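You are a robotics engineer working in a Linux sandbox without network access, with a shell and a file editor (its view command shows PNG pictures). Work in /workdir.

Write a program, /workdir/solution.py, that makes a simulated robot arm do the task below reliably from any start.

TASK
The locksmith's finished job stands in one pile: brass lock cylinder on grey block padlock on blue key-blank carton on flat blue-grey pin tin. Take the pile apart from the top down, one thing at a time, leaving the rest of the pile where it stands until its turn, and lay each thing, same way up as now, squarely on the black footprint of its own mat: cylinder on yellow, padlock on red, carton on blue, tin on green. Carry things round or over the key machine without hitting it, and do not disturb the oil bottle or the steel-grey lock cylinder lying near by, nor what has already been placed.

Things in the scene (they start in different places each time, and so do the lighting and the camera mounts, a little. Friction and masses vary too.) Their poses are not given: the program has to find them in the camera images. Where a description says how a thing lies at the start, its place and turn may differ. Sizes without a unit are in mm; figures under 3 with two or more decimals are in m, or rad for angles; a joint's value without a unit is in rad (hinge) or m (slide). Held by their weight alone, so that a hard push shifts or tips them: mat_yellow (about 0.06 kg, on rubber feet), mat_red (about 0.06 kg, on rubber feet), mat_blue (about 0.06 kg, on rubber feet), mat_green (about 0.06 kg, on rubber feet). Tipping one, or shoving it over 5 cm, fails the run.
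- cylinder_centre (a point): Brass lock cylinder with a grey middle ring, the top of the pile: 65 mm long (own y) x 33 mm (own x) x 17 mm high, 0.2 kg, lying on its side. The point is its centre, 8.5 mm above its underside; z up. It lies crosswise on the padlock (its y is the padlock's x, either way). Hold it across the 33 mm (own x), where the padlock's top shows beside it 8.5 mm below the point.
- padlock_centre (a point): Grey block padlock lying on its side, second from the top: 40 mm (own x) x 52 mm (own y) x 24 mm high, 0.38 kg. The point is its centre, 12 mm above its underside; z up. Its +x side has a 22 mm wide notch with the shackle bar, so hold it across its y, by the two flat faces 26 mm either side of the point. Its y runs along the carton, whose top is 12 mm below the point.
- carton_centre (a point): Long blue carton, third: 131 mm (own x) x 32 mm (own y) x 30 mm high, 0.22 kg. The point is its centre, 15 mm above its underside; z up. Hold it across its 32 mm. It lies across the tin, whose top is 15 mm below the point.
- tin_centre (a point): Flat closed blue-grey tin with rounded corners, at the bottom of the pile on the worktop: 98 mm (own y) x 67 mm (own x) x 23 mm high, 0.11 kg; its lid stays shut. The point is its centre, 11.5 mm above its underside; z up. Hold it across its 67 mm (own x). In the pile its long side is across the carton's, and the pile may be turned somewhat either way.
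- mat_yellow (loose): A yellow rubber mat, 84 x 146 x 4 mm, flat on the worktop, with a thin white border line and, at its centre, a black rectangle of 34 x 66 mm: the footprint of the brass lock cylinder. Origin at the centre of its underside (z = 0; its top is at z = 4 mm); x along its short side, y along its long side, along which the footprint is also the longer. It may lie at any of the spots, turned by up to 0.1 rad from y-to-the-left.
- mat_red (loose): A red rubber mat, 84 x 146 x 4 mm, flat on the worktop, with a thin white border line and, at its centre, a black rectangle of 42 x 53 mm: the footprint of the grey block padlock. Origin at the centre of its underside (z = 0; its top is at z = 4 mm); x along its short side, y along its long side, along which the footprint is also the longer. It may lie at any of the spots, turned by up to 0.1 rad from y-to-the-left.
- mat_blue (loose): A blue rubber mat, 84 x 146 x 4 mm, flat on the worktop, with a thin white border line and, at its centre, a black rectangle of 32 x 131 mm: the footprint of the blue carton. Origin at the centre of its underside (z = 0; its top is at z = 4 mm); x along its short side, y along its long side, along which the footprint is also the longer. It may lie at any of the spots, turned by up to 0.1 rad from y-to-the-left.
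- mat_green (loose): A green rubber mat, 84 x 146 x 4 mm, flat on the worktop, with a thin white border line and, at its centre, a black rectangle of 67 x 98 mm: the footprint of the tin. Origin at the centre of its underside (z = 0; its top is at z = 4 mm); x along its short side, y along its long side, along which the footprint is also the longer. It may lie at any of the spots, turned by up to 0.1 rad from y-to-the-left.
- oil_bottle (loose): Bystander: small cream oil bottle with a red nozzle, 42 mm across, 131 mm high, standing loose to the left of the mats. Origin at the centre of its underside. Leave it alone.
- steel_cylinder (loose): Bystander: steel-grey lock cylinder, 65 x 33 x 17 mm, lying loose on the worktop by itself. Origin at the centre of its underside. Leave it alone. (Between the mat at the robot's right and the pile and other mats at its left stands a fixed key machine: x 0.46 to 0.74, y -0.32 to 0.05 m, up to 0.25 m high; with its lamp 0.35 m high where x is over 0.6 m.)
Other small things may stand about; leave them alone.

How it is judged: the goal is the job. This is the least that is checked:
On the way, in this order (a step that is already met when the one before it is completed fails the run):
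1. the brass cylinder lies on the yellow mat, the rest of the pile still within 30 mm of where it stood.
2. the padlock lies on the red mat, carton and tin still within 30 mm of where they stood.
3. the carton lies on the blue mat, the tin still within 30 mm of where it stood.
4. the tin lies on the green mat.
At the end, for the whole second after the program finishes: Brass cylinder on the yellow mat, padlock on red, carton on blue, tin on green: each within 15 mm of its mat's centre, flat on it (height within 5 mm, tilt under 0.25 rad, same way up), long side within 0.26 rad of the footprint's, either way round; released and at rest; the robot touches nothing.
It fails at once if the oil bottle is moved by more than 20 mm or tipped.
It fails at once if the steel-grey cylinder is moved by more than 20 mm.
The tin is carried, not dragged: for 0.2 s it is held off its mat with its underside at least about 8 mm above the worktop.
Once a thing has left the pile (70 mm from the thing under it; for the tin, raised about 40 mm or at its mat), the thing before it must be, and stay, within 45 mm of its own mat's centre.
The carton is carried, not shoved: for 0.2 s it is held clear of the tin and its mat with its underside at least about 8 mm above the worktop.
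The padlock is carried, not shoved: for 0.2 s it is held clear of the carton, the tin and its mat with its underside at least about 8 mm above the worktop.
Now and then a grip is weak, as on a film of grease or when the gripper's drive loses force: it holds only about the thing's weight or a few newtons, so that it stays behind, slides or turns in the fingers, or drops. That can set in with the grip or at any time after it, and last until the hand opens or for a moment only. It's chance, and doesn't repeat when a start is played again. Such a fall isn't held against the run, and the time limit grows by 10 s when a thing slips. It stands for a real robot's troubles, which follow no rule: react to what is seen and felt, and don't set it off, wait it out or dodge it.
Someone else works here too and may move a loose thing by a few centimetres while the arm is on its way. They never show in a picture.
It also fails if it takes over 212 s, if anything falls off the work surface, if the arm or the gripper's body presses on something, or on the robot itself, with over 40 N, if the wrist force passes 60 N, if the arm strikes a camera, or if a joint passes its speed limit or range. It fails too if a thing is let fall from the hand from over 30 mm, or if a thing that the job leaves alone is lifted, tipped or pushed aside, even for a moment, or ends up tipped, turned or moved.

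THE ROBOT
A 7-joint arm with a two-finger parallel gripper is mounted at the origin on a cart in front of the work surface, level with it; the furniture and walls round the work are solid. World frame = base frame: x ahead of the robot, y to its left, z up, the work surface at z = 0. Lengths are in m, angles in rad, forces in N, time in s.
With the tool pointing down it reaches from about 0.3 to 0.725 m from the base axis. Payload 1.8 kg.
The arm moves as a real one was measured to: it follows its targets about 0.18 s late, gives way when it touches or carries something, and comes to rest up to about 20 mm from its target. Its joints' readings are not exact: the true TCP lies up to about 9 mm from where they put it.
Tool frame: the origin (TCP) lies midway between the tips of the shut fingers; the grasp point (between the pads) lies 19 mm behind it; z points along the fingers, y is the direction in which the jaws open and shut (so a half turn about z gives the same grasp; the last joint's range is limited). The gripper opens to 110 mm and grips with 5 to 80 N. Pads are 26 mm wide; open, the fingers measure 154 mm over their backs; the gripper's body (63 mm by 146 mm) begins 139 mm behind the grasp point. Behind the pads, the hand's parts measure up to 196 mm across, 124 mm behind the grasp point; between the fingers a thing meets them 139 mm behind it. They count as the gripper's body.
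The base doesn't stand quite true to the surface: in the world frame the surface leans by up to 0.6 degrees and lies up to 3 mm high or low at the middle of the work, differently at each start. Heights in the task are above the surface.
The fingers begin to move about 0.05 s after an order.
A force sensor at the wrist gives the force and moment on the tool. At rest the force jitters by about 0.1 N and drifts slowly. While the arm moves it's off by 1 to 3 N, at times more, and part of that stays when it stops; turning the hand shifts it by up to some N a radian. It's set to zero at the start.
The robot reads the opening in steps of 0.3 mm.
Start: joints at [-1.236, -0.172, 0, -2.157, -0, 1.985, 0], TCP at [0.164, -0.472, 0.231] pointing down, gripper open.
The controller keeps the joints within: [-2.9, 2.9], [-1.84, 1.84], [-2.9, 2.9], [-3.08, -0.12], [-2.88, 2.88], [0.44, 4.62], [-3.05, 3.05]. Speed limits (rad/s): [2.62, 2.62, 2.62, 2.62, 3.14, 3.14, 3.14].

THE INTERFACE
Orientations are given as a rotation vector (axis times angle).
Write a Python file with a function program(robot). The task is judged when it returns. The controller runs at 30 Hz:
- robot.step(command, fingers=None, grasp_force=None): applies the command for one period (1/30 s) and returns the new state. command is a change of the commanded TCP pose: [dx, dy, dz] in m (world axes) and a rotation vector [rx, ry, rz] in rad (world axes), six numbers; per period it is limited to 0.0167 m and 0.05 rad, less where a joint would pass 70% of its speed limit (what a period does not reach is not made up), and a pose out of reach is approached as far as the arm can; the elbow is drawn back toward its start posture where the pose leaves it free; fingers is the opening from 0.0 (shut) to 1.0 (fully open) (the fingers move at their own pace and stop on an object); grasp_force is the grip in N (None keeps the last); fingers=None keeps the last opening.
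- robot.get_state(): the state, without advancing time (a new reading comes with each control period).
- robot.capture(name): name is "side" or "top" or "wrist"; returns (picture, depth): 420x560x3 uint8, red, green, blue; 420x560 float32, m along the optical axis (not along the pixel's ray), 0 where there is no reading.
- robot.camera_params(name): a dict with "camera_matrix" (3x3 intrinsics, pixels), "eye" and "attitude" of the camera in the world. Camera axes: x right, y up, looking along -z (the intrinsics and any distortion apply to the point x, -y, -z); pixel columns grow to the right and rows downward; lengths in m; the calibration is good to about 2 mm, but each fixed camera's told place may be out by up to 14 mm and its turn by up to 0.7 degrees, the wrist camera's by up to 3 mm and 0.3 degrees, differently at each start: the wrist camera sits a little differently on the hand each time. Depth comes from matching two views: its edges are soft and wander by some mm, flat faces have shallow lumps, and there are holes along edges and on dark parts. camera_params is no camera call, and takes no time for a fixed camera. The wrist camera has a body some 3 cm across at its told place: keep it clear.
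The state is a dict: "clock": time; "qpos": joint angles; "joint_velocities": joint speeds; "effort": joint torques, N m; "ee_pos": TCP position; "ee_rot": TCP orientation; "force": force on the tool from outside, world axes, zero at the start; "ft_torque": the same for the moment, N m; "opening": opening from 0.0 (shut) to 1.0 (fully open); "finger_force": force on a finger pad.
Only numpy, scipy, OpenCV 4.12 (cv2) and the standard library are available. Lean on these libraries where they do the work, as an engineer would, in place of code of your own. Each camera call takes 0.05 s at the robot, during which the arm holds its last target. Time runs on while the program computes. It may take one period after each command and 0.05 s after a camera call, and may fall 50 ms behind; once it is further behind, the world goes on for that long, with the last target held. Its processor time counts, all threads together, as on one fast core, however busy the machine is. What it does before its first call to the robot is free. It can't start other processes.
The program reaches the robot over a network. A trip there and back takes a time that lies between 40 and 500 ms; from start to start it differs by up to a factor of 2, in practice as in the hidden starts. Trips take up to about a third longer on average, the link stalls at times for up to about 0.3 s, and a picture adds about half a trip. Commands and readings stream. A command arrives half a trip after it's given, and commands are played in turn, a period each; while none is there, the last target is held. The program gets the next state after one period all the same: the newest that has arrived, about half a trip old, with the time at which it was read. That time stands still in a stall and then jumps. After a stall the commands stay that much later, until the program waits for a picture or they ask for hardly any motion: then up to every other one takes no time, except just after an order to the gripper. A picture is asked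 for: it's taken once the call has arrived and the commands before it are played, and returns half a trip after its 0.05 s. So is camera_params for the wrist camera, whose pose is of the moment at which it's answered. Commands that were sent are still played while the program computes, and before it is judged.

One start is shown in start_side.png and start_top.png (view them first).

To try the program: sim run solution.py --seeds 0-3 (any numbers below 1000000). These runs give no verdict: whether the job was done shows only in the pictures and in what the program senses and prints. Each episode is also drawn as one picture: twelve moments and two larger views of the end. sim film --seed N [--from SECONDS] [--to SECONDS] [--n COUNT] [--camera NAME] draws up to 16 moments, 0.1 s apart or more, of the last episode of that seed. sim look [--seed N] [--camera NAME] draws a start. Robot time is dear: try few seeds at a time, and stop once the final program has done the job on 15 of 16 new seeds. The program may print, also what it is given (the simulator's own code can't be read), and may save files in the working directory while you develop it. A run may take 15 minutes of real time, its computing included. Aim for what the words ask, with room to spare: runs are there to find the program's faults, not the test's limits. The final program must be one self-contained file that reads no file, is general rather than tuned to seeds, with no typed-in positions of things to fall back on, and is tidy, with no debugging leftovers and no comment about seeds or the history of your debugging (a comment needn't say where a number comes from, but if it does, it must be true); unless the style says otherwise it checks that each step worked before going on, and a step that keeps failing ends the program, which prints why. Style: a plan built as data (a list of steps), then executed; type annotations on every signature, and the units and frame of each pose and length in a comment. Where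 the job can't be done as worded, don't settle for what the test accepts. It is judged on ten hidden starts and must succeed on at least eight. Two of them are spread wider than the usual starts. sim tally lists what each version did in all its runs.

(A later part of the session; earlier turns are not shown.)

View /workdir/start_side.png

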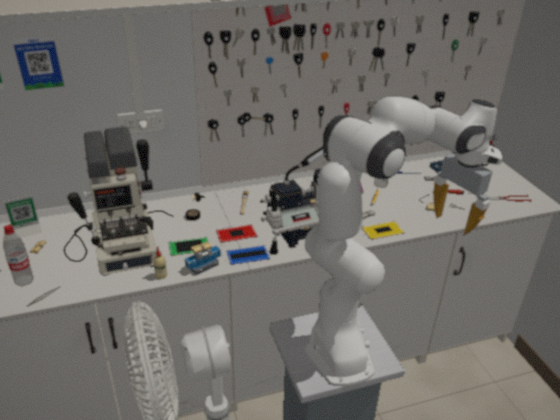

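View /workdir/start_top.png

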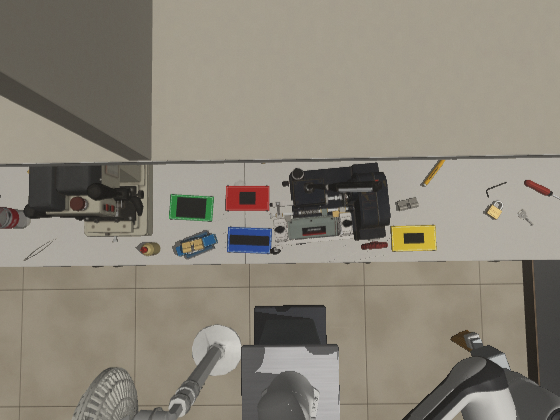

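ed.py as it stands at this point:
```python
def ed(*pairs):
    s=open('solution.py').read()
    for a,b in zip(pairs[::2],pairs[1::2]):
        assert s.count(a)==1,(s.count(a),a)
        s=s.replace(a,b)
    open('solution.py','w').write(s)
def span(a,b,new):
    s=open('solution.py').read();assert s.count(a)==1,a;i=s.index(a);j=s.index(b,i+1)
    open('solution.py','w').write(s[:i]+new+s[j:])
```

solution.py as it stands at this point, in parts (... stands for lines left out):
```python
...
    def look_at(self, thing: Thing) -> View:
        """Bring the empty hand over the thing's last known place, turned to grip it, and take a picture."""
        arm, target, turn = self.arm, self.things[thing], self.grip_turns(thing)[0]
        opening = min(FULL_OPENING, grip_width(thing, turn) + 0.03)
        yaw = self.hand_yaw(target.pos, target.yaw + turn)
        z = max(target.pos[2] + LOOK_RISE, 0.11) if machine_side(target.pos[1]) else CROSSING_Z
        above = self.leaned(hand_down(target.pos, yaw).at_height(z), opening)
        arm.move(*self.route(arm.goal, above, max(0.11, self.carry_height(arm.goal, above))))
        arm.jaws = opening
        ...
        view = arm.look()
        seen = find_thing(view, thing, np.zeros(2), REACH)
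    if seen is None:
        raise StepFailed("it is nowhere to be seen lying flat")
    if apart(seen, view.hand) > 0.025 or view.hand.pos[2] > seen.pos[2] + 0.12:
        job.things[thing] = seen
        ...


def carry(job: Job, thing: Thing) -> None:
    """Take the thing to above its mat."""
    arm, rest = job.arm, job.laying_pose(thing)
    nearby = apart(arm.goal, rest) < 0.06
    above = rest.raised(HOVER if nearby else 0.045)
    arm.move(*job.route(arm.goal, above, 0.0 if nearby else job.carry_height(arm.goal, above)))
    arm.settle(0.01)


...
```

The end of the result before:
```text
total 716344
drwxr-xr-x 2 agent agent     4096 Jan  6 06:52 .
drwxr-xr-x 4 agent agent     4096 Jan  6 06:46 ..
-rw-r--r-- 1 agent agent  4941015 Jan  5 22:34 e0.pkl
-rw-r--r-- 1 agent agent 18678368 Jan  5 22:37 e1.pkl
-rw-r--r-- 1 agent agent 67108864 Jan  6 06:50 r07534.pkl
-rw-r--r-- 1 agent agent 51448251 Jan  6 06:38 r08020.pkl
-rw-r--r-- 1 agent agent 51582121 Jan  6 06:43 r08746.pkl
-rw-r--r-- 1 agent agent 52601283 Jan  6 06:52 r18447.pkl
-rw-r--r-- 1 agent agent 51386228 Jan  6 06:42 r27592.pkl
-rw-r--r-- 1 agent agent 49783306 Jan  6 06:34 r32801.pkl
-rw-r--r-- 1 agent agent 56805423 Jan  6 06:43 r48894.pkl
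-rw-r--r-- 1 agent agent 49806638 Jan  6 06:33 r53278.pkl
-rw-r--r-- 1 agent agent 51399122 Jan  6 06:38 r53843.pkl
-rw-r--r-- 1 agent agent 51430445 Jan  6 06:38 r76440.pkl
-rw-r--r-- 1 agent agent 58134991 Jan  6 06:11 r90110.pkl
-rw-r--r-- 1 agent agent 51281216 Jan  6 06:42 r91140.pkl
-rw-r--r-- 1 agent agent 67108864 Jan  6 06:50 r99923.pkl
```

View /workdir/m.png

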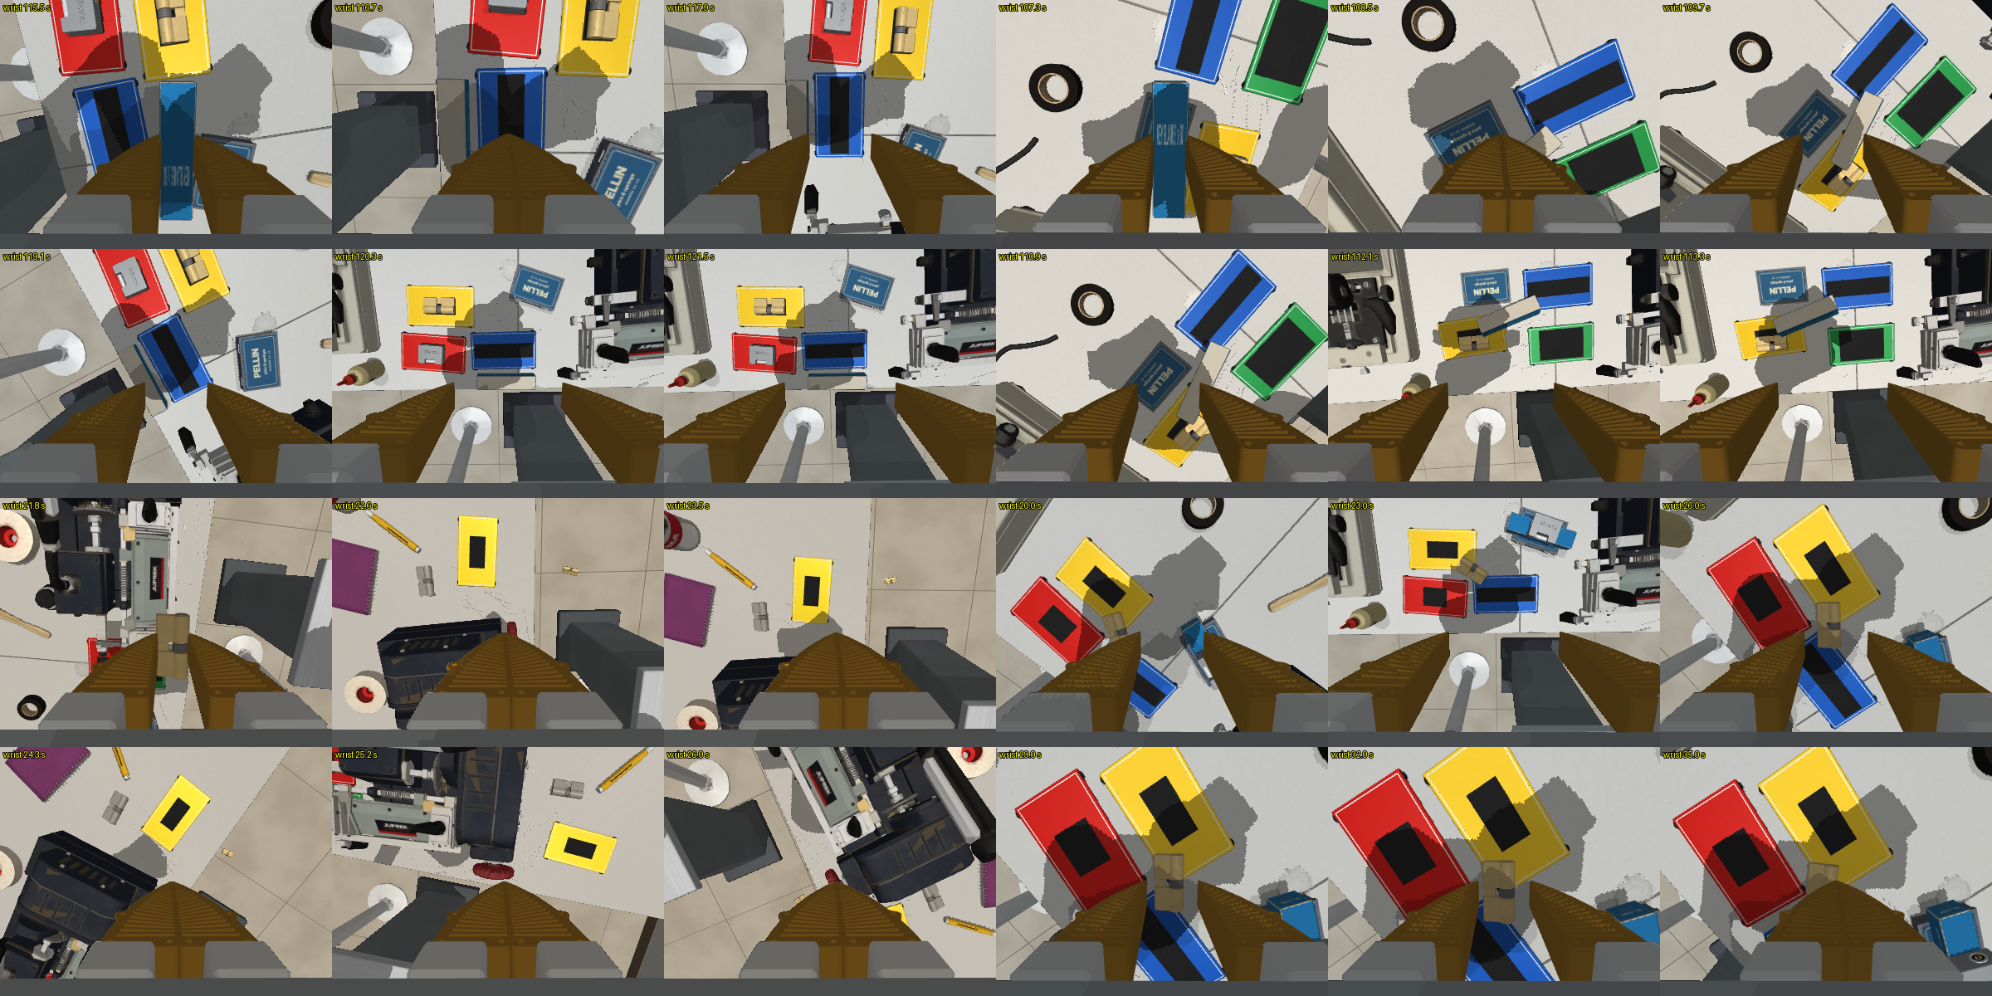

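```bash
cd /workdir; rm d/r07534.pkl d/r99923.pkl; python3 - <<'E'
from ed import *
ed('''    arm.move(*job.route(arm.goal, above, 0.0 if nearby else job.carry_height(arm.goal, above)))
''','''    crossing = machine_side(arm.goal.pos[1]) != machine_side(above.pos[1])
    arm.move(*job.route(arm.goal, above, job.carry_height(arm.goal, above)), speed=0.2 if crossing else 0.11)
''',
'Take the thing to above its mat.','Take the thing to above its mat, gently enough that it is not flung if it slips.',
'''        opening = min(FULL_OPENING, grip_width(thing, turn) + 0.03)
''','',
'''        above = self.leaned(hand_down(target''','''        opening = FULL_OPENING if z > TRAVEL_Z - 0.005 else min(FULL_OPENING, grip_width(thing, turn) + 0.03)
        above = self.leaned(hand_down(target''',
'it is nowhere to be seen lying flat','it is nowhere to be seen lying the right way up')
E
cat solution.py; awk 'length>120' solution.py | wc -l
```

```bash
cd /workdir; sed -n '/^class Arm/,/^def grip_width/p' solution.py
```

```text
"""Take the locksmith's pile apart and lay each thing on the footprint of its own mat.

The top camera gives rough places; every grasp and every laying is measured with the wrist camera.
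Lengths are in m, angles in rad, forces in N, times in s. Poses are in the world (base) frame unless
a comment says "tool frame". A yaw is a turn about world z, counted from world x.
"""
from dataclasses import dataclass, field
from itertools import product
from typing import Any, Callable, Iterator, Optional

import cv2
import numpy as np
from scipy.optimize import least_squares
from scipy.spatial.transform import Rotation

Array = np.ndarray

# ---------------------------------------------------------------- the job and the robot


@dataclass(frozen=True)
class Thing:
    name: str
    length: float                   # m, long side
    width: float                    # m, short side
    face: float                     # m, mean height of the top face above the underside
    level: float                    # m, height of the underside above the worktop in the pile
    grip_turn: float                # rad, from the long side to tool x in the usual grip
    grip_force: float               # N
    tint: str                       # "brass", "grey" or "blue"
    mat: str                        # colour of its mat
    footprint: tuple[float, float]  # m, long and short side of the mat's black rectangle


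THINGS = (
    Thing("cylinder", 0.065, 0.033, 0.013, 0.077, 0.0, 18.0, "brass", "yellow", (0.066, 0.034)),
    Thing("padlock", 0.052, 0.040, 0.024, 0.053, np.pi / 2, 30.0, "grey", "red", (0.053, 0.042)),
    Thing("carton", 0.131, 0.032, 0.030, 0.023, 0.0, 30.0, "blue", "blue", (0.131, 0.032)),
    Thing("tin", 0.098, 0.067, 0.023, 0.0, 0.0, 25.0, "blue", "green", (0.098, 0.067)),
)
MAT_SIZE = (0.146, 0.084)  # m, long and short side
MAT_TOP = 0.004            # m above the worktop
MAT_HUES = {"yellow": (28, 10), "red": (0, 10), "blue": (112, 8), "green": (67, 16)}  # OpenCV hue, +-

MACHINE_Y = (-0.32, 0.05)  # m, world y covered by the fixed key machine, as the task gives it
MACHINE_SIDES = np.array([(x, y, z) for x in np.linspace(0.46, 0.74, 29) for y in MACHINE_Y
                          for z in np.linspace(0.02, 0.25, 24)])  # m, world, points on its two sides
CROSSING_X = 0.51          # m, world x of the TCP over the machine, short of its lamp
CROSSING_Z = 0.295         # m, world z of the TCP over the machine
TRAVEL_Z = 0.16            # m, world z of the TCP that clears the pile and the oil bottle
STAND_OFF = 0.105          # m from the machine's side at which the hand may rise, sink and turn
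REACH = 0.78               # m from the base axis within which things are looked for

PERIOD = 1 / 30            # s
FULL_OPENING = 0.110       # m between the pads
JAW_PLAY = 0.018           # m by which the open jaws are wider than the thing
LOOK_RISE = 0.05           # m from a thing's top up to the TCP when it is looked at
HOVER = 0.018              # m between a held thing and its support when it is inspected
PAD_GIVE = 0.010           # m by which the soft pads may make a grip read narrow
TOUCH_FORCE = 4.0          # N, rise of the upward force that means contact
BUMP_FORCE = 12.0          # N, change of force that stops a move
EASY_LEAN = 0.17           # rad, most that the hand should lean when it takes or lays a thing
LAID_OFFSET = 0.007        # m off the footprint's centre that still counts as squarely laid
LAID_TURN = 0.10           # rad off the footprint's long side, likewise
MAX_SETBACKS = 5           # per thing
LAST_RECHECK = 170.0       # s, later than this there is no time to lay a thing anew

UP = np.array([0.0, 0.0, 1.0])


class StepFailed(Exception):
    """A step's check did not hold; the message says why."""


class Bumped(StepFailed):
    """The hand met something that it should have passed."""


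# ---------------------------------------------------------------- geometry


@dataclass(frozen=True)
class Pose:
    """A frame in its parent frame. A thing's or mat's has x along its long side and z up."""
    pos: Array  # m
    rot: Rotation

    def __mul__(self, other: "Pose") -> "Pose":
        return Pose(self.pos + self.rot.apply(other.pos), self.rot * other.rot)

    def inv(self) -> "Pose":
        return Pose(-self.rot.inv().apply(self.pos), self.rot.inv())

    def local(self, points: Array) -> Array:
        """Points (m, parent frame) expressed in this frame."""
        return (points - self.pos.astype(points.dtype)) @ self.rot.as_matrix().astype(points.dtype)

    def at_height(self, z: float) -> "Pose":
        return Pose(np.array([*self.pos[:2], z]), self.rot)

    def raised(self, rise: float) -> "Pose":
        return self.at_height(self.pos[2] + rise)

    @property
    def yaw(self) -> float:
        axis = self.rot.apply([1.0, 0.0, 0.0])
        return float(np.arctan2(axis[1], axis[0]))


def half_wrap(angle: float) -> float:
    """The angle (rad) between two undirected lines, in [-pi/2, pi/2)."""
    return (angle + np.pi / 2) % np.pi - np.pi / 2


def apart(a: Pose, b: Pose) -> float:
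    """Distance (m) in the parent frame's xy plane."""
    return float(np.linalg.norm(a.pos[:2] - b.pos[:2]))


def flat_pose(pos: Array, yaw: float) -> Pose:
    return Pose(np.array(pos, float), Rotation.from_euler("z", yaw))


def hand_down(pos: Array, yaw: float) -> Pose:
    """TCP pose with the fingers down and tool x, the camera's side, along yaw."""
    return Pose(np.array(pos, float), Rotation.from_euler("xz", [np.pi, yaw]))


def lookout(y: float) -> Pose:
    """TCP pose at world y (m), higher than the key machine, from which the worktop's depth is in view."""
    return hand_down([CROSSING_X, y, CROSSING_Z], 0.0)


def machine_side(y: float) -> int:
    """+1 if world y (m) is left of the key machine, -1 if right of it, 0 if over it."""
    return int(y > MACHINE_Y[1]) - int(y < MACHINE_Y[0])


def hand_hits(points: Array, hand: Pose, opening: float, margin: float) -> int:
    """How many points (m, world) lie within margin (m) of the hand at this TCP pose and opening (m)."""
    x, y, z = hand.local(points).T    # m, tool frame
    beyond = np.abs(y) - opening / 2  # m outside the pads
    fingers = (np.abs(x) < 0.015 + margin) & (z < -0.002) & (beyond > -0.002 - margin)
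    fingers &= beyond < np.minimum(0.004 - 0.42 * z, 0.038) + margin
    body = ((z < margin - 0.115) & (beyond < 0.043 + margin)) | ((z < margin - 0.155) & (np.abs(y) < 0.073 + margin))
    camera = (z < margin - 0.2) & (x > 0) & (x < 0.09 + margin) & (np.abs(y) < 0.03 + margin)
    wrist = (z < margin - 0.23) & (np.hypot(x, y) < 0.055 + margin)
    return int(np.sum(fingers | camera | wrist | (body & (np.abs(x) < 0.032 + margin))))


def fit_plane(points: Array, bands: tuple[float, ...]) -> Array:
    """(a, b, c) of z = a x + b y + c through the points (m), dropping outliers band by band (m)."""
    design = np.c_[points[:, :2], np.ones(len(points))]
    plane = np.array([0.0, 0.0, np.median(points[:, 2])])
    for band in bands:
        keep = np.abs(design @ plane - points[:, 2]) < band
        if keep.sum() >= 10:
            plane = np.linalg.lstsq(design[keep], points[keep, 2], rcond=None)[0]
    return plane


def plane_z(plane: Array, points: Array) -> Array:
    """World z (m) of the plane at the points' x and y."""
    a, b, c = plane.tolist()
    return a * points[..., 0] + b * points[..., 1] + c


def outline_distance(points: Array, place: Array, size: Array) -> Array:
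    """Signed distance (m) of xy points from a rectangle at place (x, y, yaw) of size (long, short)."""
    cos, sin = np.cos(place[2]), np.sin(place[2])
    local = (points - place[:2]) @ np.array([[cos, -sin], [sin, cos]])
    return np.max(np.abs(local) - np.asarray(size) / 2, axis=1)


def bounding_rectangle(points: Array) -> Array:
    """(x, y, yaw of the long side, long, short) of the least rectangle round xy points (m)."""
    (x, y), (a, b), degrees = cv2.minAreaRect(np.float32(points[:, :2] * 1e3))
    yaw = np.radians(degrees) + (np.pi / 2 if a < b else 0.0)
    return np.array([x / 1e3, y / 1e3, yaw, max(a, b) / 1e3, min(a, b) / 1e3])


# ---------------------------------------------------------------- seeing


def morph(mask: Array, operation: int, size: int) -> Array:
    return cv2.morphologyEx(mask.astype(np.uint8), operation, np.ones((size, size), np.uint8)) > 0


def blobs(mask: Array, least_pixels: int) -> Iterator[Array]:
    count, labels, stats, _ = cv2.connectedComponentsWithStats(mask.astype(np.uint8), connectivity=4)
    return (labels == k for k in range(1, count) if stats[k, cv2.CC_STAT_AREA] >= least_pixels)


def rim(mask: Array) -> Array:
    """The mask's edge pixels, without those at the picture's border."""
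    return mask & ~morph(mask, cv2.MORPH_ERODE, 3)


class View:
    """One picture as world points, with heights above the worktop and colours balanced on it."""

    def __init__(self, picture: Array, depth: Array, intrinsics: Array, camera: Pose,
                 hand: Pose, opening: float) -> None:
        rows, cols = np.indices(depth.shape, dtype=np.float32)
        (fx, _, cx), (_, fy, cy), _ = intrinsics.tolist()
        rays = np.dstack([(cols - cx) / fx, (cy - rows) / fy, -np.ones_like(rows)])
        self.hand = hand
        self.eye = camera.pos.astype(np.float32)                   # m, world
        self.rays = rays @ camera.rot.as_matrix().T.astype(np.float32)
        depth = cv2.medianBlur(depth.astype(np.float32), 3)
        self.points = self.eye + self.rays * depth[..., None]      # m, world

        x, y, z = np.moveaxis(hand.local(self.points), -1, 0)      # m, tool frame
        fingers = (np.abs(x) < 0.018) & (np.abs(y) > opening / 2 - 0.002) & (z < 0.002)
        fingers &= np.abs(y) < opening / 2 + 0.008 - 0.5 * z
        body = (np.abs(x) < 0.05) & (np.abs(y) < 0.11) & (z < -0.06)
        self.on_hand = (depth > 0) & (fingers | body)
        self.valid = (depth > 0) & ~self.on_hand

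        sparse = np.s_[::4, ::4]
        level = self.valid[sparse] & (np.abs(self.points[sparse][..., 2]) < 0.04)
        points, colours = self.points[sparse][level], picture[sparse][level].astype(np.float32)
        pale = (colours.min(axis=1) > 0.6 * colours.max(axis=1)) & (colours.min(axis=1) > 45)
        if pale.sum() < 50:
            raise StepFailed("the worktop is not in the picture")
        self.worktop = fit_plane(points[pale], (0.02, 0.008, 0.004, 0.003))
        self.height = self.points[..., 2] - plane_z(self.worktop, self.points)  # m above the worktop
        white = np.percentile(colours[pale], 70, axis=0)
        self.hsv = cv2.cvtColor(cv2.transform(picture, np.diag(170 / white)), cv2.COLOR_RGB2HSV)

    def coloured(self, hue: int, spread: int, saturation: int) -> Array:
        off = np.abs((self.hsv[..., 0].astype(np.int16) - hue + 90) % 180 - 90)
        return (off <= spread) & (self.hsv[..., 1] >= saturation) & (self.hsv[..., 2] >= 35)

    def tinted(self, tint: str) -> Array:
        if tint == "grey":
            return (self.hsv[..., 1] < 60) & (self.hsv[..., 2] >= 45)
        return self.coloured(21, 12, 60) if tint == "brass" else self.coloured(103, 14, 70)

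    def around(self, centre: Array, radius: float) -> Array:
        """Pixels whose points lie within radius (m) of centre (m, world) in x and y."""
        x, y = centre[:2].tolist()
        return self.valid & (np.hypot(self.points[..., 0] - x, self.points[..., 1] - y) < radius)

    def on_mat_plane(self, mask: Array) -> Array:
        """Where the masked pixels' rays meet the plane of the mats' tops (m, world)."""
        rays = self.rays[mask]
        drop = plane_z(self.worktop, self.eye) + MAT_TOP - self.eye[2]
        return self.eye + rays * (drop / (rays[:, 2] - rays[:, :2] @ self.worktop[:2]))[:, None]

    def solid(self, jump: float) -> Array:
        """Pixels away from the unreliable depth edges, where the height jumps by more than jump (m)."""
        spread = cv2.morphologyEx(self.height, cv2.MORPH_GRADIENT, np.ones((3, 3), np.uint8))
        return morph(self.valid, cv2.MORPH_ERODE, 3) & ~morph(self.on_hand, cv2.MORPH_DILATE, 9) & (spread < jump)

    def facing_up(self) -> Array:
        smooth = cv2.GaussianBlur(self.points, (5, 5), 1.2)
        normals = np.cross(cv2.Sobel(smooth, -1, 1, 0), cv2.Sobel(smooth, -1, 0, 1))
        upward = np.abs(normals[..., 2]) > 0.65 * np.linalg.norm(normals, axis=2)
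        return upward & morph(self.valid, cv2.MORPH_ERODE, 3)


def rough_mat(top: View, colour: str) -> Pose:
    """The mat's pose, good to a few cm: the most mat-sized flat patch of its colour."""
    mask = top.coloured(*MAT_HUES[colour], 100) & (np.abs(top.height) < 0.018)
    mask = morph(mask & top.around(np.zeros(2), REACH + 0.08), cv2.MORPH_CLOSE, 3)
    patches = [bounding_rectangle(top.on_mat_plane(blob)) for blob in blobs(mask, 80)]
    if not patches:
        raise StepFailed(f"the top camera shows no {colour} mat")
    x, y, yaw, _, _ = min(patches, key=lambda patch: np.abs(patch[3:] - MAT_SIZE).sum())
    return flat_pose([x, y, MAT_TOP], yaw)


def rough_pile(top: View) -> Pose:
    """The pose of the pile's top, good to a few cm: the bluest lump of the pile's height and size."""
    summit = THINGS[0].level + THINGS[0].face  # m above the worktop
    blue = top.tinted("blue")
    raised = morph(top.around(np.zeros(2), REACH + 0.05) & (top.height > 0.035), cv2.MORPH_OPEN, 3)
    raised &= morph(blue & raised, cv2.MORPH_DILATE, 25) & (top.height < summit + 0.025)
    lump = max(blobs(raised, 100), key=lambda blob: (blob & blue).sum(), default=None)
    if lump is None:
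        raise StepFailed("the top camera shows no pile")
    x, y, yaw, _, _ = bounding_rectangle(top.points[lump & (blue | top.tinted("brass"))])
    return flat_pose([x, y, summit], yaw)


def tall_bystanders(top: View, pile: Pose, mats: list[Pose]) -> Array:
    """Grid points (m, world) filling the tall things near the work, other than the pile and the key machine."""
    cell = 0.01  # m
    y = top.points[..., 1]
    mask = np.any([top.around(place.pos, 0.18) for place in (pile, *mats)], axis=0) & ~top.around(pile.pos, 0.08)
    mask &= top.solid(0.05) & (top.height > 0.06) & (top.height < 0.6)
    mask &= (y < MACHINE_Y[0] - 0.05) | (y > MACHINE_Y[1] + 0.05)
    mask = np.any([np.zeros_like(mask), *blobs(mask, 5)], axis=0)
    heights = np.zeros((300, 300), np.float32)  # m, centred on the base axis
    np.maximum.at(heights, tuple(np.rint(top.points[mask][:, :2] / cell).astype(int).T + 150), top.height[mask])
    filled = cv2.dilate(heights, np.ones((3, 3), np.uint8))[..., None] > np.arange(60) * cell
    return (np.argwhere(filled) - [150, 150, -1]) * cell


def match_mat(paint: Array, bare: Array, thing: Thing, guess: Pose) -> Array:
    """Mat centre (m, world) near the guess that best covers the painted points and spares the bare ones."""
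    cell = 0.003                        # m
    bins = np.arange(-50, 51) * cell    # m, in the guess's frame
< truncated lines 305-618 >
...goal.pos[2])
            return [start.at_height(height), goal.at_height(height), goal]
        crossing = machine_side(start.pos[1]) * machine_side(goal.pos[1]) != 1

        def way_out(end: Pose, rise: float) -> list[Pose]:
            """From one end up to the travelling height, keeping out from under overhangs."""
            x, y, z = end.pos
            if machine_side(y) == 0:
                return [end.at_height(CROSSING_Z), hand_down([min(x, CROSSING_X), y, CROSSING_Z], end.yaw)]
            low = max(z, min(z + rise, TRAVEL_Z), 0.05)
            y_clear = self.roomy_y(y)
            way = [end.at_height(low), hand_down([x, y_clear, low], end.yaw)] if y_clear != y else []
            if not crossing:
                return way + [hand_down([x, y_clear, max(low, height)], end.yaw)]
            if abs(x - CROSSING_X) > 0.01:
                way.append(hand_down([x, y_clear, max(low, height)], end.yaw))
            return way + [hand_down([CROSSING_X, y_clear, CROSSING_Z], end.yaw)]

        return way_out(start, 0.035) + way_out(goal, 0.0)[::-1] + [goal]

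    def cramped(self, thing: Thing, turn: float, place: Pose) -> bool:
        """Whether the key machine leaves too little room for this grip on the thing lying at place."""
        hand = hand_down(place.pos, self.hand_yaw(place.pos, place.yaw + turn))
        leaned = self.leaned(hand, grip_width(thing, turn) + JAW_PLAY)
        return bool((leaned.rot * hand.rot.inv()).magnitude() > EASY_LEAN)

    def grip_turns(self, thing: Thing) -> list[float]:
        """The turns (rad) at which the jaws span the thing: the usual one first, unless it has no room."""
        turns = [turn for turn in (thing.grip_turn, np.pi / 2 - thing.grip_turn)
                 if grip_width(thing, turn) < FULL_OPENING]
        places = self.things[thing], self.mats[thing]
        return sorted(turns, key=lambda turn: any(self.cramped(thing, turn, place) for place in places))

    def look_at(self, thing: Thing) -> View:
        """Bring the empty hand over the thing's last known place, turned to grip it, and take a picture."""
        arm, target, turn = self.arm, self.things[thing], self.grip_turns(thing)[0]
        yaw = self.hand_yaw(target.pos, target.yaw + turn)
        z = max(target.pos[2] + LOOK_RISE, 0.11) if machine_side(target.pos[1]) else CROSSING_Z
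        opening = FULL_OPENING if z > TRAVEL_Z - 0.005 else min(FULL_OPENING, grip_width(thing, turn) + 0.03)
        above = self.leaned(hand_down(target.pos, yaw).at_height(z), opening)
        arm.move(*self.route(arm.goal, above, max(0.11, self.carry_height(arm.goal, above))))
        arm.jaws = opening
        arm.settle(0.008)
        return arm.look()

    def choose_grip(self, thing: Thing) -> tuple[Pose, float, float]:
        """TCP pose, gripped width (m) and opening (m): the most central grip that leaves the fingers room."""
        top, options = self.things[thing], []
        around = self.view.points[self.view.solid(0.008) & self.view.around(top.pos, 0.13)]
        for play, turn in product((JAW_PLAY, JAW_PLAY / 2), self.grip_turns(thing)):
            width = grip_width(thing, turn)
            opening = min(FULL_OPENING, width + play)
            for share in (0.0,) if turn else (0.0, 0.15, -0.15, 0.3, -0.3):
                tips = top.pos + top.rot.apply([share * thing.length, 0.0, 0.0]) + (self.tip_gap - thing.face) * UP
                hand = self.leaned(hand_down(tips, self.hand_yaw(tips, top.yaw + turn)), opening)
                options.append((hand, width, opening))
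        return min(options, key=lambda grip: hand_hits(around, grip[0].raised(0.006), grip[2], 0.0) // 40)

    def see_in_hand(self, view: View, thing: Thing) -> float:
        """Measure how the thing sits in the fingers; how far (m) it has moved there since last known."""
        seen = find_thing(view, thing, view.hand.pos, 0.04)
        if seen is None:
            return 0.0
        now = view.hand.inv() * seen
        moved = float(np.linalg.norm((now.pos - self.in_hand.pos)[[0, 2]]))
        self.in_hand = now
        return moved

    def laying_pose(self, thing: Thing) -> Pose:
        """The TCP pose at which the held thing rests on its footprint."""
        mat = self.mats[thing]
        yaw = self.hand_yaw(mat.pos, mat.yaw + np.pi / 2 * round(self.in_hand.yaw / (np.pi / 2)))
        normal = self.in_hand.rot.apply(UP) * [1.0, 0.0, 1.0]  # tool frame; the pads allow no roll
        normal /= np.linalg.norm(normal)
        pitch = Rotation.from_euler("y", np.clip(np.arcsin(normal[0]), -0.3, 0.3) * (abs(normal[0]) > 0.06))
        hand = Pose(mat.pos, hand_down(mat.pos, yaw).rot * pitch)
        rot = self.leaned(hand, self.arm.opening + PAD_GIVE / 2 + JAW_PLAY).rot
        underside = self.in_hand.pos - thing.face * normal  # m, tool frame
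        return Pose(mat.pos - rot.apply(underside), rot)

    def set_down(self, z: float) -> None:
        """Lower the held thing until it rests, expected with the TCP at world z (m), and let go."""
        self.arm.lower(z - 0.004)
        self.arm.release()


def grip_width(thing: Thing, turn: float) -> float:
    """The thing's size (m) between the pads when tool x is turned 0 or pi/2 from its long side."""
    return thing.length if turn else thing.width


# ---------------------------------------------------------------- the steps


def survey(job: Job, _: Optional[Thing]) -> None:
    """Find the mats, the pile and the tall things roughly, from above."""
    top = job.arm.look_from_top()
    pile = rough_pile(top)
    for thing in THINGS:
        job.mats[thing] = rough_mat(top, thing.mat)
        job.things[thing] = pile.at_height(thing.level + thing.face)
    job.tall = tall_bystanders(top, pile, list(job.mats.values()))


def scout(job: Job, _: Optional[Thing]) -> None:
    """On the way in, look down on each side of the key machine to correct the top camera's places."""
    arm = job.arm
    for y in (MACHINE_Y[0] - STAND_OFF, MACHINE_Y[1] + STAND_OFF):  # m, world
        arm.move(arm.goal.at_height(CROSSING_Z), lookout(y))
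        arm.wait(0.3)
        view, shifts = arm.look(), []
        for thing, rough in job.mats.items():
            if machine_side(rough.pos[1]) == machine_side(y) and (mat := find_mat(view, thing, rough)):
                job.mats[thing] = mat
                shifts.append((mat.pos - rough.pos) * [1.0, 1.0, 0.0])
        if shifts:
            shift = np.median(shifts, axis=0)  # m, world
            job.tall[job.tall[:, 1] * y > 0] += shift
            for thing, rough in job.things.items():
                if machine_side(rough.pos[1]) == machine_side(y):
                    job.things[thing] = Pose(rough.pos + shift, rough.rot)


def locate(job: Job, thing: Thing) -> None:
    """Measure the thing from close by, searching along the worktop if it is not where it was."""
    arm, guess = job.arm, job.things[thing]
    view = job.look_at(thing)
    seen = find_thing(view, thing, guess.pos, 0.15)
    places = [guess.pos[1], job.mats[thing].pos[1], np.mean(MACHINE_Y), MACHINE_Y[1] + STAND_OFF]  # m, world y
    while seen is None and places:
        arm.move(*job.route(arm.goal, lookout(job.roomy_y(places.pop(0))), TRAVEL_Z))
        arm.jaws = FULL_OPENING
        arm.wait(0.5)
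        view = arm.look()
        seen = find_thing(view, thing, np.zeros(2), REACH)
    if seen is None:
        raise StepFailed("it is nowhere to be seen lying the right way up")
    if apart(seen, view.hand) > 0.025 or view.hand.pos[2] > seen.pos[2] + 0.12:
        job.things[thing] = seen
        view = job.look_at(thing)
        seen = find_thing(view, thing, seen.pos, 0.05) or seen
    job.view, job.things[thing] = view, seen
    if thing in job.piled:
        for lower in job.piled[1:]:
            job.things[lower] = flat_pose([*seen.pos[:2], lower.level + lower.face], seen.yaw)


def grasp(job: Job, thing: Thing) -> None:
    """Come down over the thing, close the fingers, and feel that they hold its width."""
    arm, top = job.arm, job.things[thing]
    hand, width, arm.jaws = job.choose_grip(thing)
    arm.move(*job.route(arm.goal, hand.at_height(top.pos[2] + 0.02), arm.goal.pos[2]))
    arm.settle(0.002)
    again = find_thing(arm.look(), thing, top.pos, 0.06)
    if again is not None and apart(again, top) > 0.005:
        job.things[thing] = again
        raise StepFailed("it is no longer where it was measured")
    if arm.lower(hand.pos[2]):
        if arm.pose.pos[2] > hand.pos[2] + 0.4 * thing.face:
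            raise StepFailed("the fingers met something on the way down")
        arm.move(arm.goal.raised(0.005))
    arm.grip(width, thing.grip_force)
    if not width - PAD_GIVE < arm.gripped < width + 0.002:
        found = arm.gripped
        job.tip_gap += 0.0015 * np.sign(found - width)  # too wide: the tips caught the thing below
        arm.release()
        raise StepFailed(f"the fingers closed to {found * 1e3:.0f} mm instead of {width * 1e3:.0f} mm")
    job.pick, job.in_hand = arm.goal.at_height(arm.pose.pos[2]), arm.pose.inv() * (again or top)
    if thing in job.piled:
        job.piled.remove(thing)


def lift(job: Job, thing: Thing) -> None:
    """Raise the thing a little and see that it came along; if it slid, put it back."""
    arm = job.arm
    arm.move(job.pick.raised(HOVER + 0.004))
    arm.settle(0.01)
    slid = job.see_in_hand(arm.look(), thing)
    if slid > 0.005:
        job.set_down(job.pick.pos[2] + slid)
        raise StepFailed(f"it slid {slid * 1e3:.0f} mm in the fingers")


def carry(job: Job, thing: Thing) -> None:
    """Take the thing to above its mat, gently enough that it is not flung if it slips."""
    arm, rest = job.arm, job.laying_pose(thing)
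    nearby = apart(arm.goal, rest) < 0.06
    above = rest.raised(HOVER if nearby else 0.045)
    crossing = machine_side(arm.goal.pos[1]) != machine_side(above.pos[1])
    arm.move(*job.route(arm.goal, above, job.carry_height(arm.goal, above)), speed=0.2 if crossing else 0.11)
    arm.settle(0.01)


def align(job: Job, thing: Thing) -> None:
    """Hold the thing just over its footprint, measuring both in one picture until they agree."""
    arm = job.arm
    for _ in range(5):
        view = arm.look()
        job.see_in_hand(view, thing)
        mat = find_mat(view, thing, job.mats[thing])
        if mat is None:
            x, y, _ = arm.goal.pos
            height = job.carry_height(arm.goal, arm.goal)
            aside = hand_down([x - 0.02, job.roomy_y(y - 0.03 * np.sin(arm.goal.yaw)), height], arm.goal.yaw)
            arm.move(*job.route(arm.goal, aside, height))
            arm.settle(0.01)
            continue
        job.mats[thing] = mat
        hover = job.laying_pose(thing).raised(HOVER)
        agreed = np.linalg.norm(hover.pos - arm.goal.pos) < 0.004
        arm.move(*job.route(arm.goal, hover, 0.0) if apart(arm.goal, hover) > 0.01 else [hover])
        if agreed:
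            return
        arm.settle(0.003)
    raise StepFailed(f"the {thing.mat} mat could not be pinned down")


def lay(job: Job, thing: Thing) -> None:
    """Set the thing on its mat and open the fingers."""
    job.set_down(job.laying_pose(thing).pos[2])
    job.things[thing] = job.mats[thing].raised(thing.face)


def check(job: Job, thing: Thing) -> None:
    """See that the thing lies flat and square on its footprint."""
    view = job.look_at(thing)
    seen = find_thing(view, thing, job.things[thing].pos, 0.08)
    mat = find_mat(view, thing, job.mats[thing])
    if seen is None or mat is None:
        raise StepFailed("it is not to be seen on its mat")
    job.things[thing], job.mats[thing] = seen, mat
    offset, turn = apart(seen, mat), abs(half_wrap(seen.yaw - mat.yaw))
    rise = seen.pos[2] - thing.face - mat.pos[2]  # m, underside above the mat
    report = f"{offset * 1e3:.1f} mm and {turn:.3f} rad off its footprint, {rise * 1e3:+.1f} mm in height"
    if offset > LAID_OFFSET or turn > LAID_TURN or abs(rise) > 0.005:
        raise StepFailed(f"it lies {report}")
    print(f"{job.arm.state['clock']:5.1f} s: the {thing.name} lies {report}")


def recheck(job: Job, thing: Thing) -> None:
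    """See that a thing laid earlier has not been moved since."""
    if job.arm.state["clock"] < LAST_RECHECK:
        check(job, thing)
    else:
        print(f"No time is left for a second look at the {thing.name}.")


def give_way(job: Job, _: Optional[Thing]) -> None:
    """After a bump, lean the hand off the obstacles and keep further from them from now on."""
    arm = job.arm
    job.margin += 0.006
    arm.move(job.leaned(hand_down(arm.goal.pos, arm.goal.yaw), arm.opening))


def withdraw(job: Job, _: Optional[Thing]) -> None:
    """Leave the hand at rest, clear of everything."""
    job.arm.move(job.arm.goal.at_height(max(job.arm.goal.pos[2], TRAVEL_Z)))
    job.arm.wait(0.3)


# ---------------------------------------------------------------- the plan


@dataclass(frozen=True)
class Step:
    action: Callable[[Job, Optional[Thing]], None]
    thing: Optional[Thing] = None

    def __str__(self) -> str:
        return self.action.__name__ + (f" {self.thing.name}" if self.thing else "")


def transfer(thing: Thing) -> list[Step]:
    return [Step(action, thing) for action in (locate, grasp, lift, carry, align, lay, check)]


def build_plan() -> list[Step]:
    plan = [Step(survey), Step(scout)]
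    for thing in THINGS:
        plan += transfer(thing)
    return plan + [Step(recheck, thing) for thing in reversed(THINGS[:-1])] + [Step(withdraw)]


def recover(job: Job, failed: Step, rest: list[Step]) -> list[Step]:
    """The plan that follows a failed step."""
    arm, thing = job.arm, failed.thing
    if thing is None or arm.gripped is not None:
        return [failed] + rest
    if failed.action in (carry, align, lay):
        print(f"The {thing.name} fell; if it landed on another face of the same size, that goes unseen.")
        job.things[thing] = flat_pose([*arm.pose.pos[:2], TRAVEL_Z - LOOK_RISE], (arm.pose * job.in_hand).yaw)
    arm.wait(0.3)
    steps = transfer(thing)
    return steps + rest[len(steps) - 1 - steps.index(failed) if failed in steps else 0:]


def execute(job: Job, plan: list[Step]) -> None:
    setbacks = dict.fromkeys((None, *THINGS), 0)
    while plan:
        step, *plan = plan
        try:
            step.action(job, step.thing)
        except StepFailed as failure:
            print(f"{job.arm.state['clock']:5.1f} s: {step} failed: {failure}")
            setbacks[step.thing] += 1
            if setbacks[step.thing] > MAX_SETBACKS:
                print(f"Stopped with the job unfinished: {step} keeps failing: {failure}")
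                return
            plan = recover(job, step, plan)
            if isinstance(failure, Bumped):
                plan.insert(0, Step(give_way))
    print("All four things lie on their mats.")


def program(robot: Any) -> None:
    cv2.setNumThreads(1)
    execute(Job(Arm(robot)), build_plan())
0
```

```text
class Arm:
    """Smooth TCP moves, with a PI trim for the arm's sag and friction."""

    def __init__(self, robot: Any) -> None:
        self.robot = robot
        camera = robot.camera_params("wrist")
        self.state = robot.get_state()
        self.intrinsics = np.asarray(camera["camera_matrix"])
        self.mount = self.pose.inv() * camera_pose(camera)  # wrist camera, tool frame
        self.goal = self.pose                   # where the TCP should be
        self.sent = self.pose                   # the controller's target
        self.trim = np.zeros(6)                 # m and rad, world axes, added to the goal
        self.last_error = np.zeros(6)           # m and rad, world axes
        self.usual_force = self.force           # N, world axes, slowly follows the sensor's offset
        self.pushed = 0                         # periods for which the force has been too high
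        self.jaws = FULL_OPENING                # m, ordered opening
        self.grip_force = 20.0                  # N
        self.gripped: Optional[float] = None    # m, width of what is held

    @property
    def pose(self) -> Pose:
        return Pose(np.array(self.state["ee_pos"]), Rotation.from_rotvec(np.array(self.state["ee_rot"])))

    @property
    def opening(self) -> float:
        """Measured gap (m) between the pads."""
        return self.state["opening"] * FULL_OPENING

    @property
    def force(self) -> Array:
        return np.array(self.state["force"])

    def error(self) -> Array:
        """Goal less measured pose: m and rad, world axes."""
        pose = self.pose
        return np.r_[self.goal.pos - pose.pos, (self.goal.rot * pose.rot.inv()).as_rotvec()]

    def tick(self, trimmed: tuple[int, ...] = ()) -> None:
        """One control period toward the goal, trimming the given pose components."""
        axes = list(trimmed)
        limit = np.array([0.03] * 3 + [0.06] * 3)
        error = self.error()
        self.trim[axes] += (2.6 * PERIOD * error + 0.45 * (error - self.last_error))[axes]
        self.trim, self.last_error = np.clip(self.trim, -limit, limit), error
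        shift = self.goal.pos + self.trim[:3] - self.sent.pos
        turn = (Rotation.from_rotvec(self.trim[3:]) * self.goal.rot * self.sent.rot.inv()).as_rotvec()
        shift /= max(1.0, np.linalg.norm(shift) / 0.0165)
        turn /= max(1.0, np.linalg.norm(turn) / 0.049)
        self.state = self.robot.step(np.r_[shift, turn], self.jaws / FULL_OPENING, self.grip_force)
        self.sent = Pose(self.sent.pos + shift, Rotation.from_rotvec(turn) * self.sent.rot)

    def wait(self, seconds: float) -> None:
        for _ in range(round(seconds / PERIOD)):
            self.tick()

    def watch(self) -> None:
        """Break off if the held thing is gone, or, after yielding, if something pushes on the hand."""
        if self.gripped is not None and self.opening < self.gripped - 0.012:
            self.gripped = None
            raise StepFailed("it slipped out of the fingers")
        push = self.force - self.usual_force  # N, world axes
        strength = np.linalg.norm(push)
        self.usual_force += push * min(1.0, 2.0 * PERIOD / max(strength, 1e-6))
        self.pushed = self.pushed + 1 if strength > BUMP_FORCE else 0
        if self.pushed >= 2:
            self.goal = Pose(self.pose.pos + 0.008 * push / strength, self.pose.rot)
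            self.trim, self.pushed = np.zeros(6), 0
            self.wait(0.7)
            raise Bumped("the hand bumped into something")

    def move(self, *waypoints: Pose, speed: float = 0.28) -> None:
        """Go through the waypoints at a mean speed (m/s), rounding the corners slightly."""
        origin, legs, end = self.goal, [], 0.0
        for a, b in zip((origin, *waypoints), waypoints):
            shift, turn = b.pos - a.pos, (b.rot * a.rot.inv()).as_rotvec()
            spin = b.yaw - a.yaw  # rad; the wrist never turns through yaw = pi
            tilt = (Rotation.from_euler("z", -spin) * b.rot * a.rot.inv()).as_rotvec()
            length, angle = np.linalg.norm(shift), max(abs(spin), np.linalg.norm(turn))
            if length > 1e-4 or angle > 1e-3:
                duration = max(length / speed, angle / 0.9, np.sqrt(4 * length), np.sqrt(angle), 0.3)
                begin = max(0.0, end - 0.15)
                legs.append((begin, duration, shift, spin, tilt))
                end = begin + duration
        for now in np.arange(1, np.ceil(end / PERIOD) + 1) * PERIOD:
            pos, rot = origin.pos, origin.rot
            for begin, duration, shift, spin, tilt in legs:
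                share = (1 - np.cos(np.pi * np.clip((now - begin) / duration, 0, 1))) / 2
                pos = pos + share * shift
                rot = Rotation.from_rotvec(share * spin * UP) * Rotation.from_rotvec(share * tilt) * rot
            self.goal = Pose(pos, rot)
            self.tick()
            self.watch()

    def settle(self, tolerance: float, patience: float = 2.0) -> None:
        """Trim until the TCP rests within tolerance (m) of the goal, for at most patience (s)."""
        self.wait(0.3)
        calm = 0
        for _ in range(round(patience / PERIOD)):
            self.watch()
            error = self.error()
            close = np.linalg.norm(error[:3]) < tolerance and np.linalg.norm(error[3:]) < 12 * tolerance
            calm = calm + 1 if close else 0
            if calm >= 3:
                return
            self.tick((0, 1, 2, 3, 4, 5))

    def lower(self, z: float) -> bool:
        """Go straight down, slowly at the end, until the TCP is at world z (m) or touches; True on touch."""
        free, pressing = self.force[2], 0
        while (remaining := self.pose.pos[2] - z) > 0.002 and self.goal.pos[2] > z - 0.015:
            off_line = np.linalg.norm(self.error()[:2]) > 0.001 + 0.12 * remaining
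            slow = off_line and self.force[2] - free < 1.5
            speed = 0.002 if slow else np.clip(1.1 * remaining, 0.008, 0.04)  # m/s
            self.goal = self.goal.raised(-speed * PERIOD)
            self.tick((0, 1, 3, 4, 5))
            self.watch()
            pressing = pressing + 1 if self.force[2] - free > TOUCH_FORCE else 0
            if pressing >= 2:
                self.goal = self.goal.raised(0.003)
                return True
        return False

    def slide_jaws(self, opening: float) -> None:
        """Move the fingers gently to an opening (m)."""
        start = self.opening
        for self.jaws in np.linspace(start, opening, 2 + int(abs(opening - start) / (0.05 * PERIOD)))[1:]:
            self.jaws = float(np.clip(self.jaws, 0.0, FULL_OPENING))
            self.tick()

    def grip(self, width: float, force: float) -> None:
        """Close on a thing of this width (m) with this force (N)."""
        self.grip_force = force
        self.slide_jaws(width - 0.006)
        self.jaws = 0.0
        self.wait(0.3)
        for _ in range(20):
            if self.state["finger_force"] > 0.7 * force:
                break
            self.tick()
        self.gripped = self.opening

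    def release(self) -> None:
        self.gripped = None
        self.slide_jaws(self.opening + PAD_GIVE / 2 + JAW_PLAY)
        self.wait(0.25)

    def look(self) -> View:
        """A wrist picture, taken once the arm is still."""
        for _ in range(24):
            if np.abs(self.state["joint_velocities"]).max() < 0.02:
                break
            self.tick()
        picture, depth = self.robot.capture("wrist")
        self.tick()
        gap = self.opening + (0.0 if self.gripped is None else PAD_GIVE / 2)  # m
        return View(picture, depth, self.intrinsics, self.pose * self.mount, self.pose, gap)

    def look_from_top(self) -> View:
        camera = self.robot.camera_params("top")
        picture, depth = self.robot.capture("top")
        return View(picture, depth, np.asarray(camera["camera_matrix"]), camera_pose(camera),
                    self.pose, self.opening)


def camera_pose(params: dict[str, Any]) -> Pose:
    return Pose(np.array(params["eye"]), Rotation.from_rotvec(np.array(params["attitude"])))


# ---------------------------------------------------------------- what is known of the scene


@dataclass
class Job:
    arm: Arm
    mats: dict[Thing, Pose] = field(default_factory=dict)    # centre of each mat's top
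    things: dict[Thing, Pose] = field(default_factory=dict)  # centre of each top face, as last known
    piled: list[Thing] = field(default_factory=lambda: list(THINGS))  # not yet gripped
    tall: Array = field(default_factory=lambda: np.empty((0, 3)))     # m, world, points filling tall bystanders
    margin: float = 0.003            # m, kept between the hand and obstacles
    tip_gap: float = 0.003           # m from a thing's underside up to the fingertips that hold it
    view: Optional[View] = None      # the picture in which the present thing was found
    in_hand: Optional[Pose] = None   # top face of the held thing, tool frame
    pick: Optional[Pose] = None      # TCP pose at which it was gripped

    @property
    def obstacles(self) -> Array:
        """Points (m, world) that the hand must keep off."""
        return np.vstack([MACHINE_SIDES, self.tall])

    def hand_yaw(self, pos: Array, line: float) -> float:
        """The yaw along a line (rad) at pos (m): in the wrist's range, roomy for the camera, least turn."""
        def cost(yaw: float) -> float:
            camera = (hand_down(pos, yaw) * self.arm.mount).pos
            room = np.linalg.norm(high - camera[:2], axis=1).min(initial=0.08)  # m
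            return abs(yaw - self.arm.goal.yaw) - 500 * room

        high = self.obstacles[self.obstacles[:, 2] > 0.2, :2]
        bearing = np.arctan2(pos[1], pos[0])
        yaws = half_wrap(line) + np.array([-np.pi, 0.0, np.pi])
        return float(min(yaws[(np.abs(yaws - bearing) < 2.7) & (np.abs(yaws) < 2.4)], key=cost))

    def leaned(self, hand: Pose, opening: float) -> Pose:
        """The TCP pose, tipped sideways just enough to keep the hand, open by opening (m), off obstacles."""
        near = self.obstacles[np.linalg.norm(self.obstacles[:, :2] - hand.pos[:2], axis=1) < 0.16]
        leans = sorted(np.linspace(-0.3, 0.3, 31), key=abs)
        poses = (Pose(hand.pos, Rotation.from_euler("x", lean) * hand.rot) for lean in leans)
        return min(poses, key=lambda pose: hand_hits(near, pose, opening, self.margin))

    def carry_height(self, start: Pose, goal: Pose) -> float:
        """World z (m) of the TCP that clears what stands along a path on one side of the key machine."""
        path = np.linspace(start.pos[:2], goal.pos[:2], 8)
        path[:, 1] = [self.roomy_y(y) for y in path[:, 1]]
        if np.linalg.norm(self.tall[:, None, :2] - path, axis=2).min(initial=1.0) < 0.1:
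            return TRAVEL_Z
        return 0.03 + max([0.035] + [thing.level + thing.face for thing in self.piled])

    def roomy_y(self, y: float) -> float:
        """The world y (m) nearest to this one at which the hand has room to rise, sink and turn."""
        side = machine_side(y)
        if side == 0:
            return y
        inner = side * MACHINE_Y[side > 0] + STAND_OFF  # m, counted away from the key machine
        high = side * self.tall[self.tall[:, 2] > TRAVEL_Z, 1]
        outer = high[high > inner].min(initial=np.inf) - STAND_OFF
        return side * max(inner, min(side * y, outer))

    def route(self, start: Pose, goal: Pose, height: float) -> list[Pose]:
        """TCP waypoints: up to world z = height (m) or over the key machine, across, and down to the goal."""
        if apart(start, goal) < 0.06 and abs(goal.yaw - start.yaw) < 0.6:
            height = max(start.pos[2], goal.pos[2])
            return [start.at_height(height), goal.at_height(height), goal]
        crossing = machine_side(start.pos[1]) * machine_side(goal.pos[1]) != 1

        def way_out(end: Pose, rise: float) -> list[Pose]:
            """From one end up to the travelling height, keeping out from under overhangs."""
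            x, y, z = end.pos
            if machine_side(y) == 0:
                return [end.at_height(CROSSING_Z), hand_down([min(x, CROSSING_X), y, CROSSING_Z], end.yaw)]
            low = max(z, min(z + rise, TRAVEL_Z), 0.05)
            y_clear = self.roomy_y(y)
            way = [end.at_height(low), hand_down([x, y_clear, low], end.yaw)] if y_clear != y else []
            if not crossing:
                return way + [hand_down([x, y_clear, max(low, height)], end.yaw)]
            if abs(x - CROSSING_X) > 0.01:
                way.append(hand_down([x, y_clear, max(low, height)], end.yaw))
            return way + [hand_down([CROSSING_X, y_clear, CROSSING_Z], end.yaw)]

        return way_out(start, 0.035) + way_out(goal, 0.0)[::-1] + [goal]

    def cramped(self, thing: Thing, turn: float, place: Pose) -> bool:
        """Whether the key machine leaves too little room for this grip on the thing lying at place."""
        hand = hand_down(place.pos, self.hand_yaw(place.pos, place.yaw + turn))
        leaned = self.leaned(hand, grip_width(thing, turn) + JAW_PLAY)
        return bool((leaned.rot * hand.rot.inv()).magnitude() > EASY_LEAN)

    def grip_turns(self, thing: Thing) -> list[float]:
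        """The turns (rad) at which the jaws span the thing: the usual one first, unless it has no room."""
        turns = [turn for turn in (thing.grip_turn, np.pi / 2 - thing.grip_turn)
                 if grip_width(thing, turn) < FULL_OPENING]
        places = self.things[thing], self.mats[thing]
        return sorted(turns, key=lambda turn: any(self.cramped(thing, turn, place) for place in places))

    def look_at(self, thing: Thing) -> View:
        """Bring the empty hand over the thing's last known place, turned to grip it, and take a picture."""
        arm, target, turn = self.arm, self.things[thing], self.grip_turns(thing)[0]
        yaw = self.hand_yaw(target.pos, target.yaw + turn)
        z = max(target.pos[2] + LOOK_RISE, 0.11) if machine_side(target.pos[1]) else CROSSING_Z
        opening = FULL_OPENING if z > TRAVEL_Z - 0.005 else min(FULL_OPENING, grip_width(thing, turn) + 0.03)
        above = self.leaned(hand_down(target.pos, yaw).at_height(z), opening)
        arm.move(*self.route(arm.goal, above, max(0.11, self.carry_height(arm.goal, above))))
        arm.jaws = opening
        arm.settle(0.008)
        return arm.look()

    def choose_grip(self, thing: Thing) -> tuple[Pose, float, float]:
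        """TCP pose, gripped width (m) and opening (m): the most central grip that leaves the fingers room."""
        top, options = self.things[thing], []
        around = self.view.points[self.view.solid(0.008) & self.view.around(top.pos, 0.13)]
        for play, turn in product((JAW_PLAY, JAW_PLAY / 2), self.grip_turns(thing)):
            width = grip_width(thing, turn)
            opening = min(FULL_OPENING, width + play)
            for share in (0.0,) if turn else (0.0, 0.15, -0.15, 0.3, -0.3):
                tips = top.pos + top.rot.apply([share * thing.length, 0.0, 0.0]) + (self.tip_gap - thing.face) * UP
                hand = self.leaned(hand_down(tips, self.hand_yaw(tips, top.yaw + turn)), opening)
                options.append((hand, width, opening))
        return min(options, key=lambda grip: hand_hits(around, grip[0].raised(0.006), grip[2], 0.0) // 40)

    def see_in_hand(self, view: View, thing: Thing) -> float:
        """Measure how the thing sits in the fingers; how far (m) it has moved there since last known."""
        seen = find_thing(view, thing, view.hand.pos, 0.04)
        if seen is None:
            return 0.0
        now = view.hand.inv() * seen
        moved = float(np.linalg.norm((now.pos - self.in_hand.pos)[[0, 2]]))
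        self.in_hand = now
        return moved

    def laying_pose(self, thing: Thing) -> Pose:
        """The TCP pose at which the held thing rests on its footprint."""
        mat = self.mats[thing]
        yaw = self.hand_yaw(mat.pos, mat.yaw + np.pi / 2 * round(self.in_hand.yaw / (np.pi / 2)))
        normal = self.in_hand.rot.apply(UP) * [1.0, 0.0, 1.0]  # tool frame; the pads allow no roll
        normal /= np.linalg.norm(normal)
        pitch = Rotation.from_euler("y", np.clip(np.arcsin(normal[0]), -0.3, 0.3) * (abs(normal[0]) > 0.06))
        hand = Pose(mat.pos, hand_down(mat.pos, yaw).rot * pitch)
        rot = self.leaned(hand, self.arm.opening + PAD_GIVE / 2 + JAW_PLAY).rot
        underside = self.in_hand.pos - thing.face * normal  # m, tool frame
        return Pose(mat.pos - rot.apply(underside), rot)

    def set_down(self, z: float) -> None:
        """Lower the held thing until it rests, expected with the TCP at world z (m), and let go."""
        self.arm.lower(z - 0.004)
        self.arm.release()


def grip_width(thing: Thing, turn: float) -> float:
```

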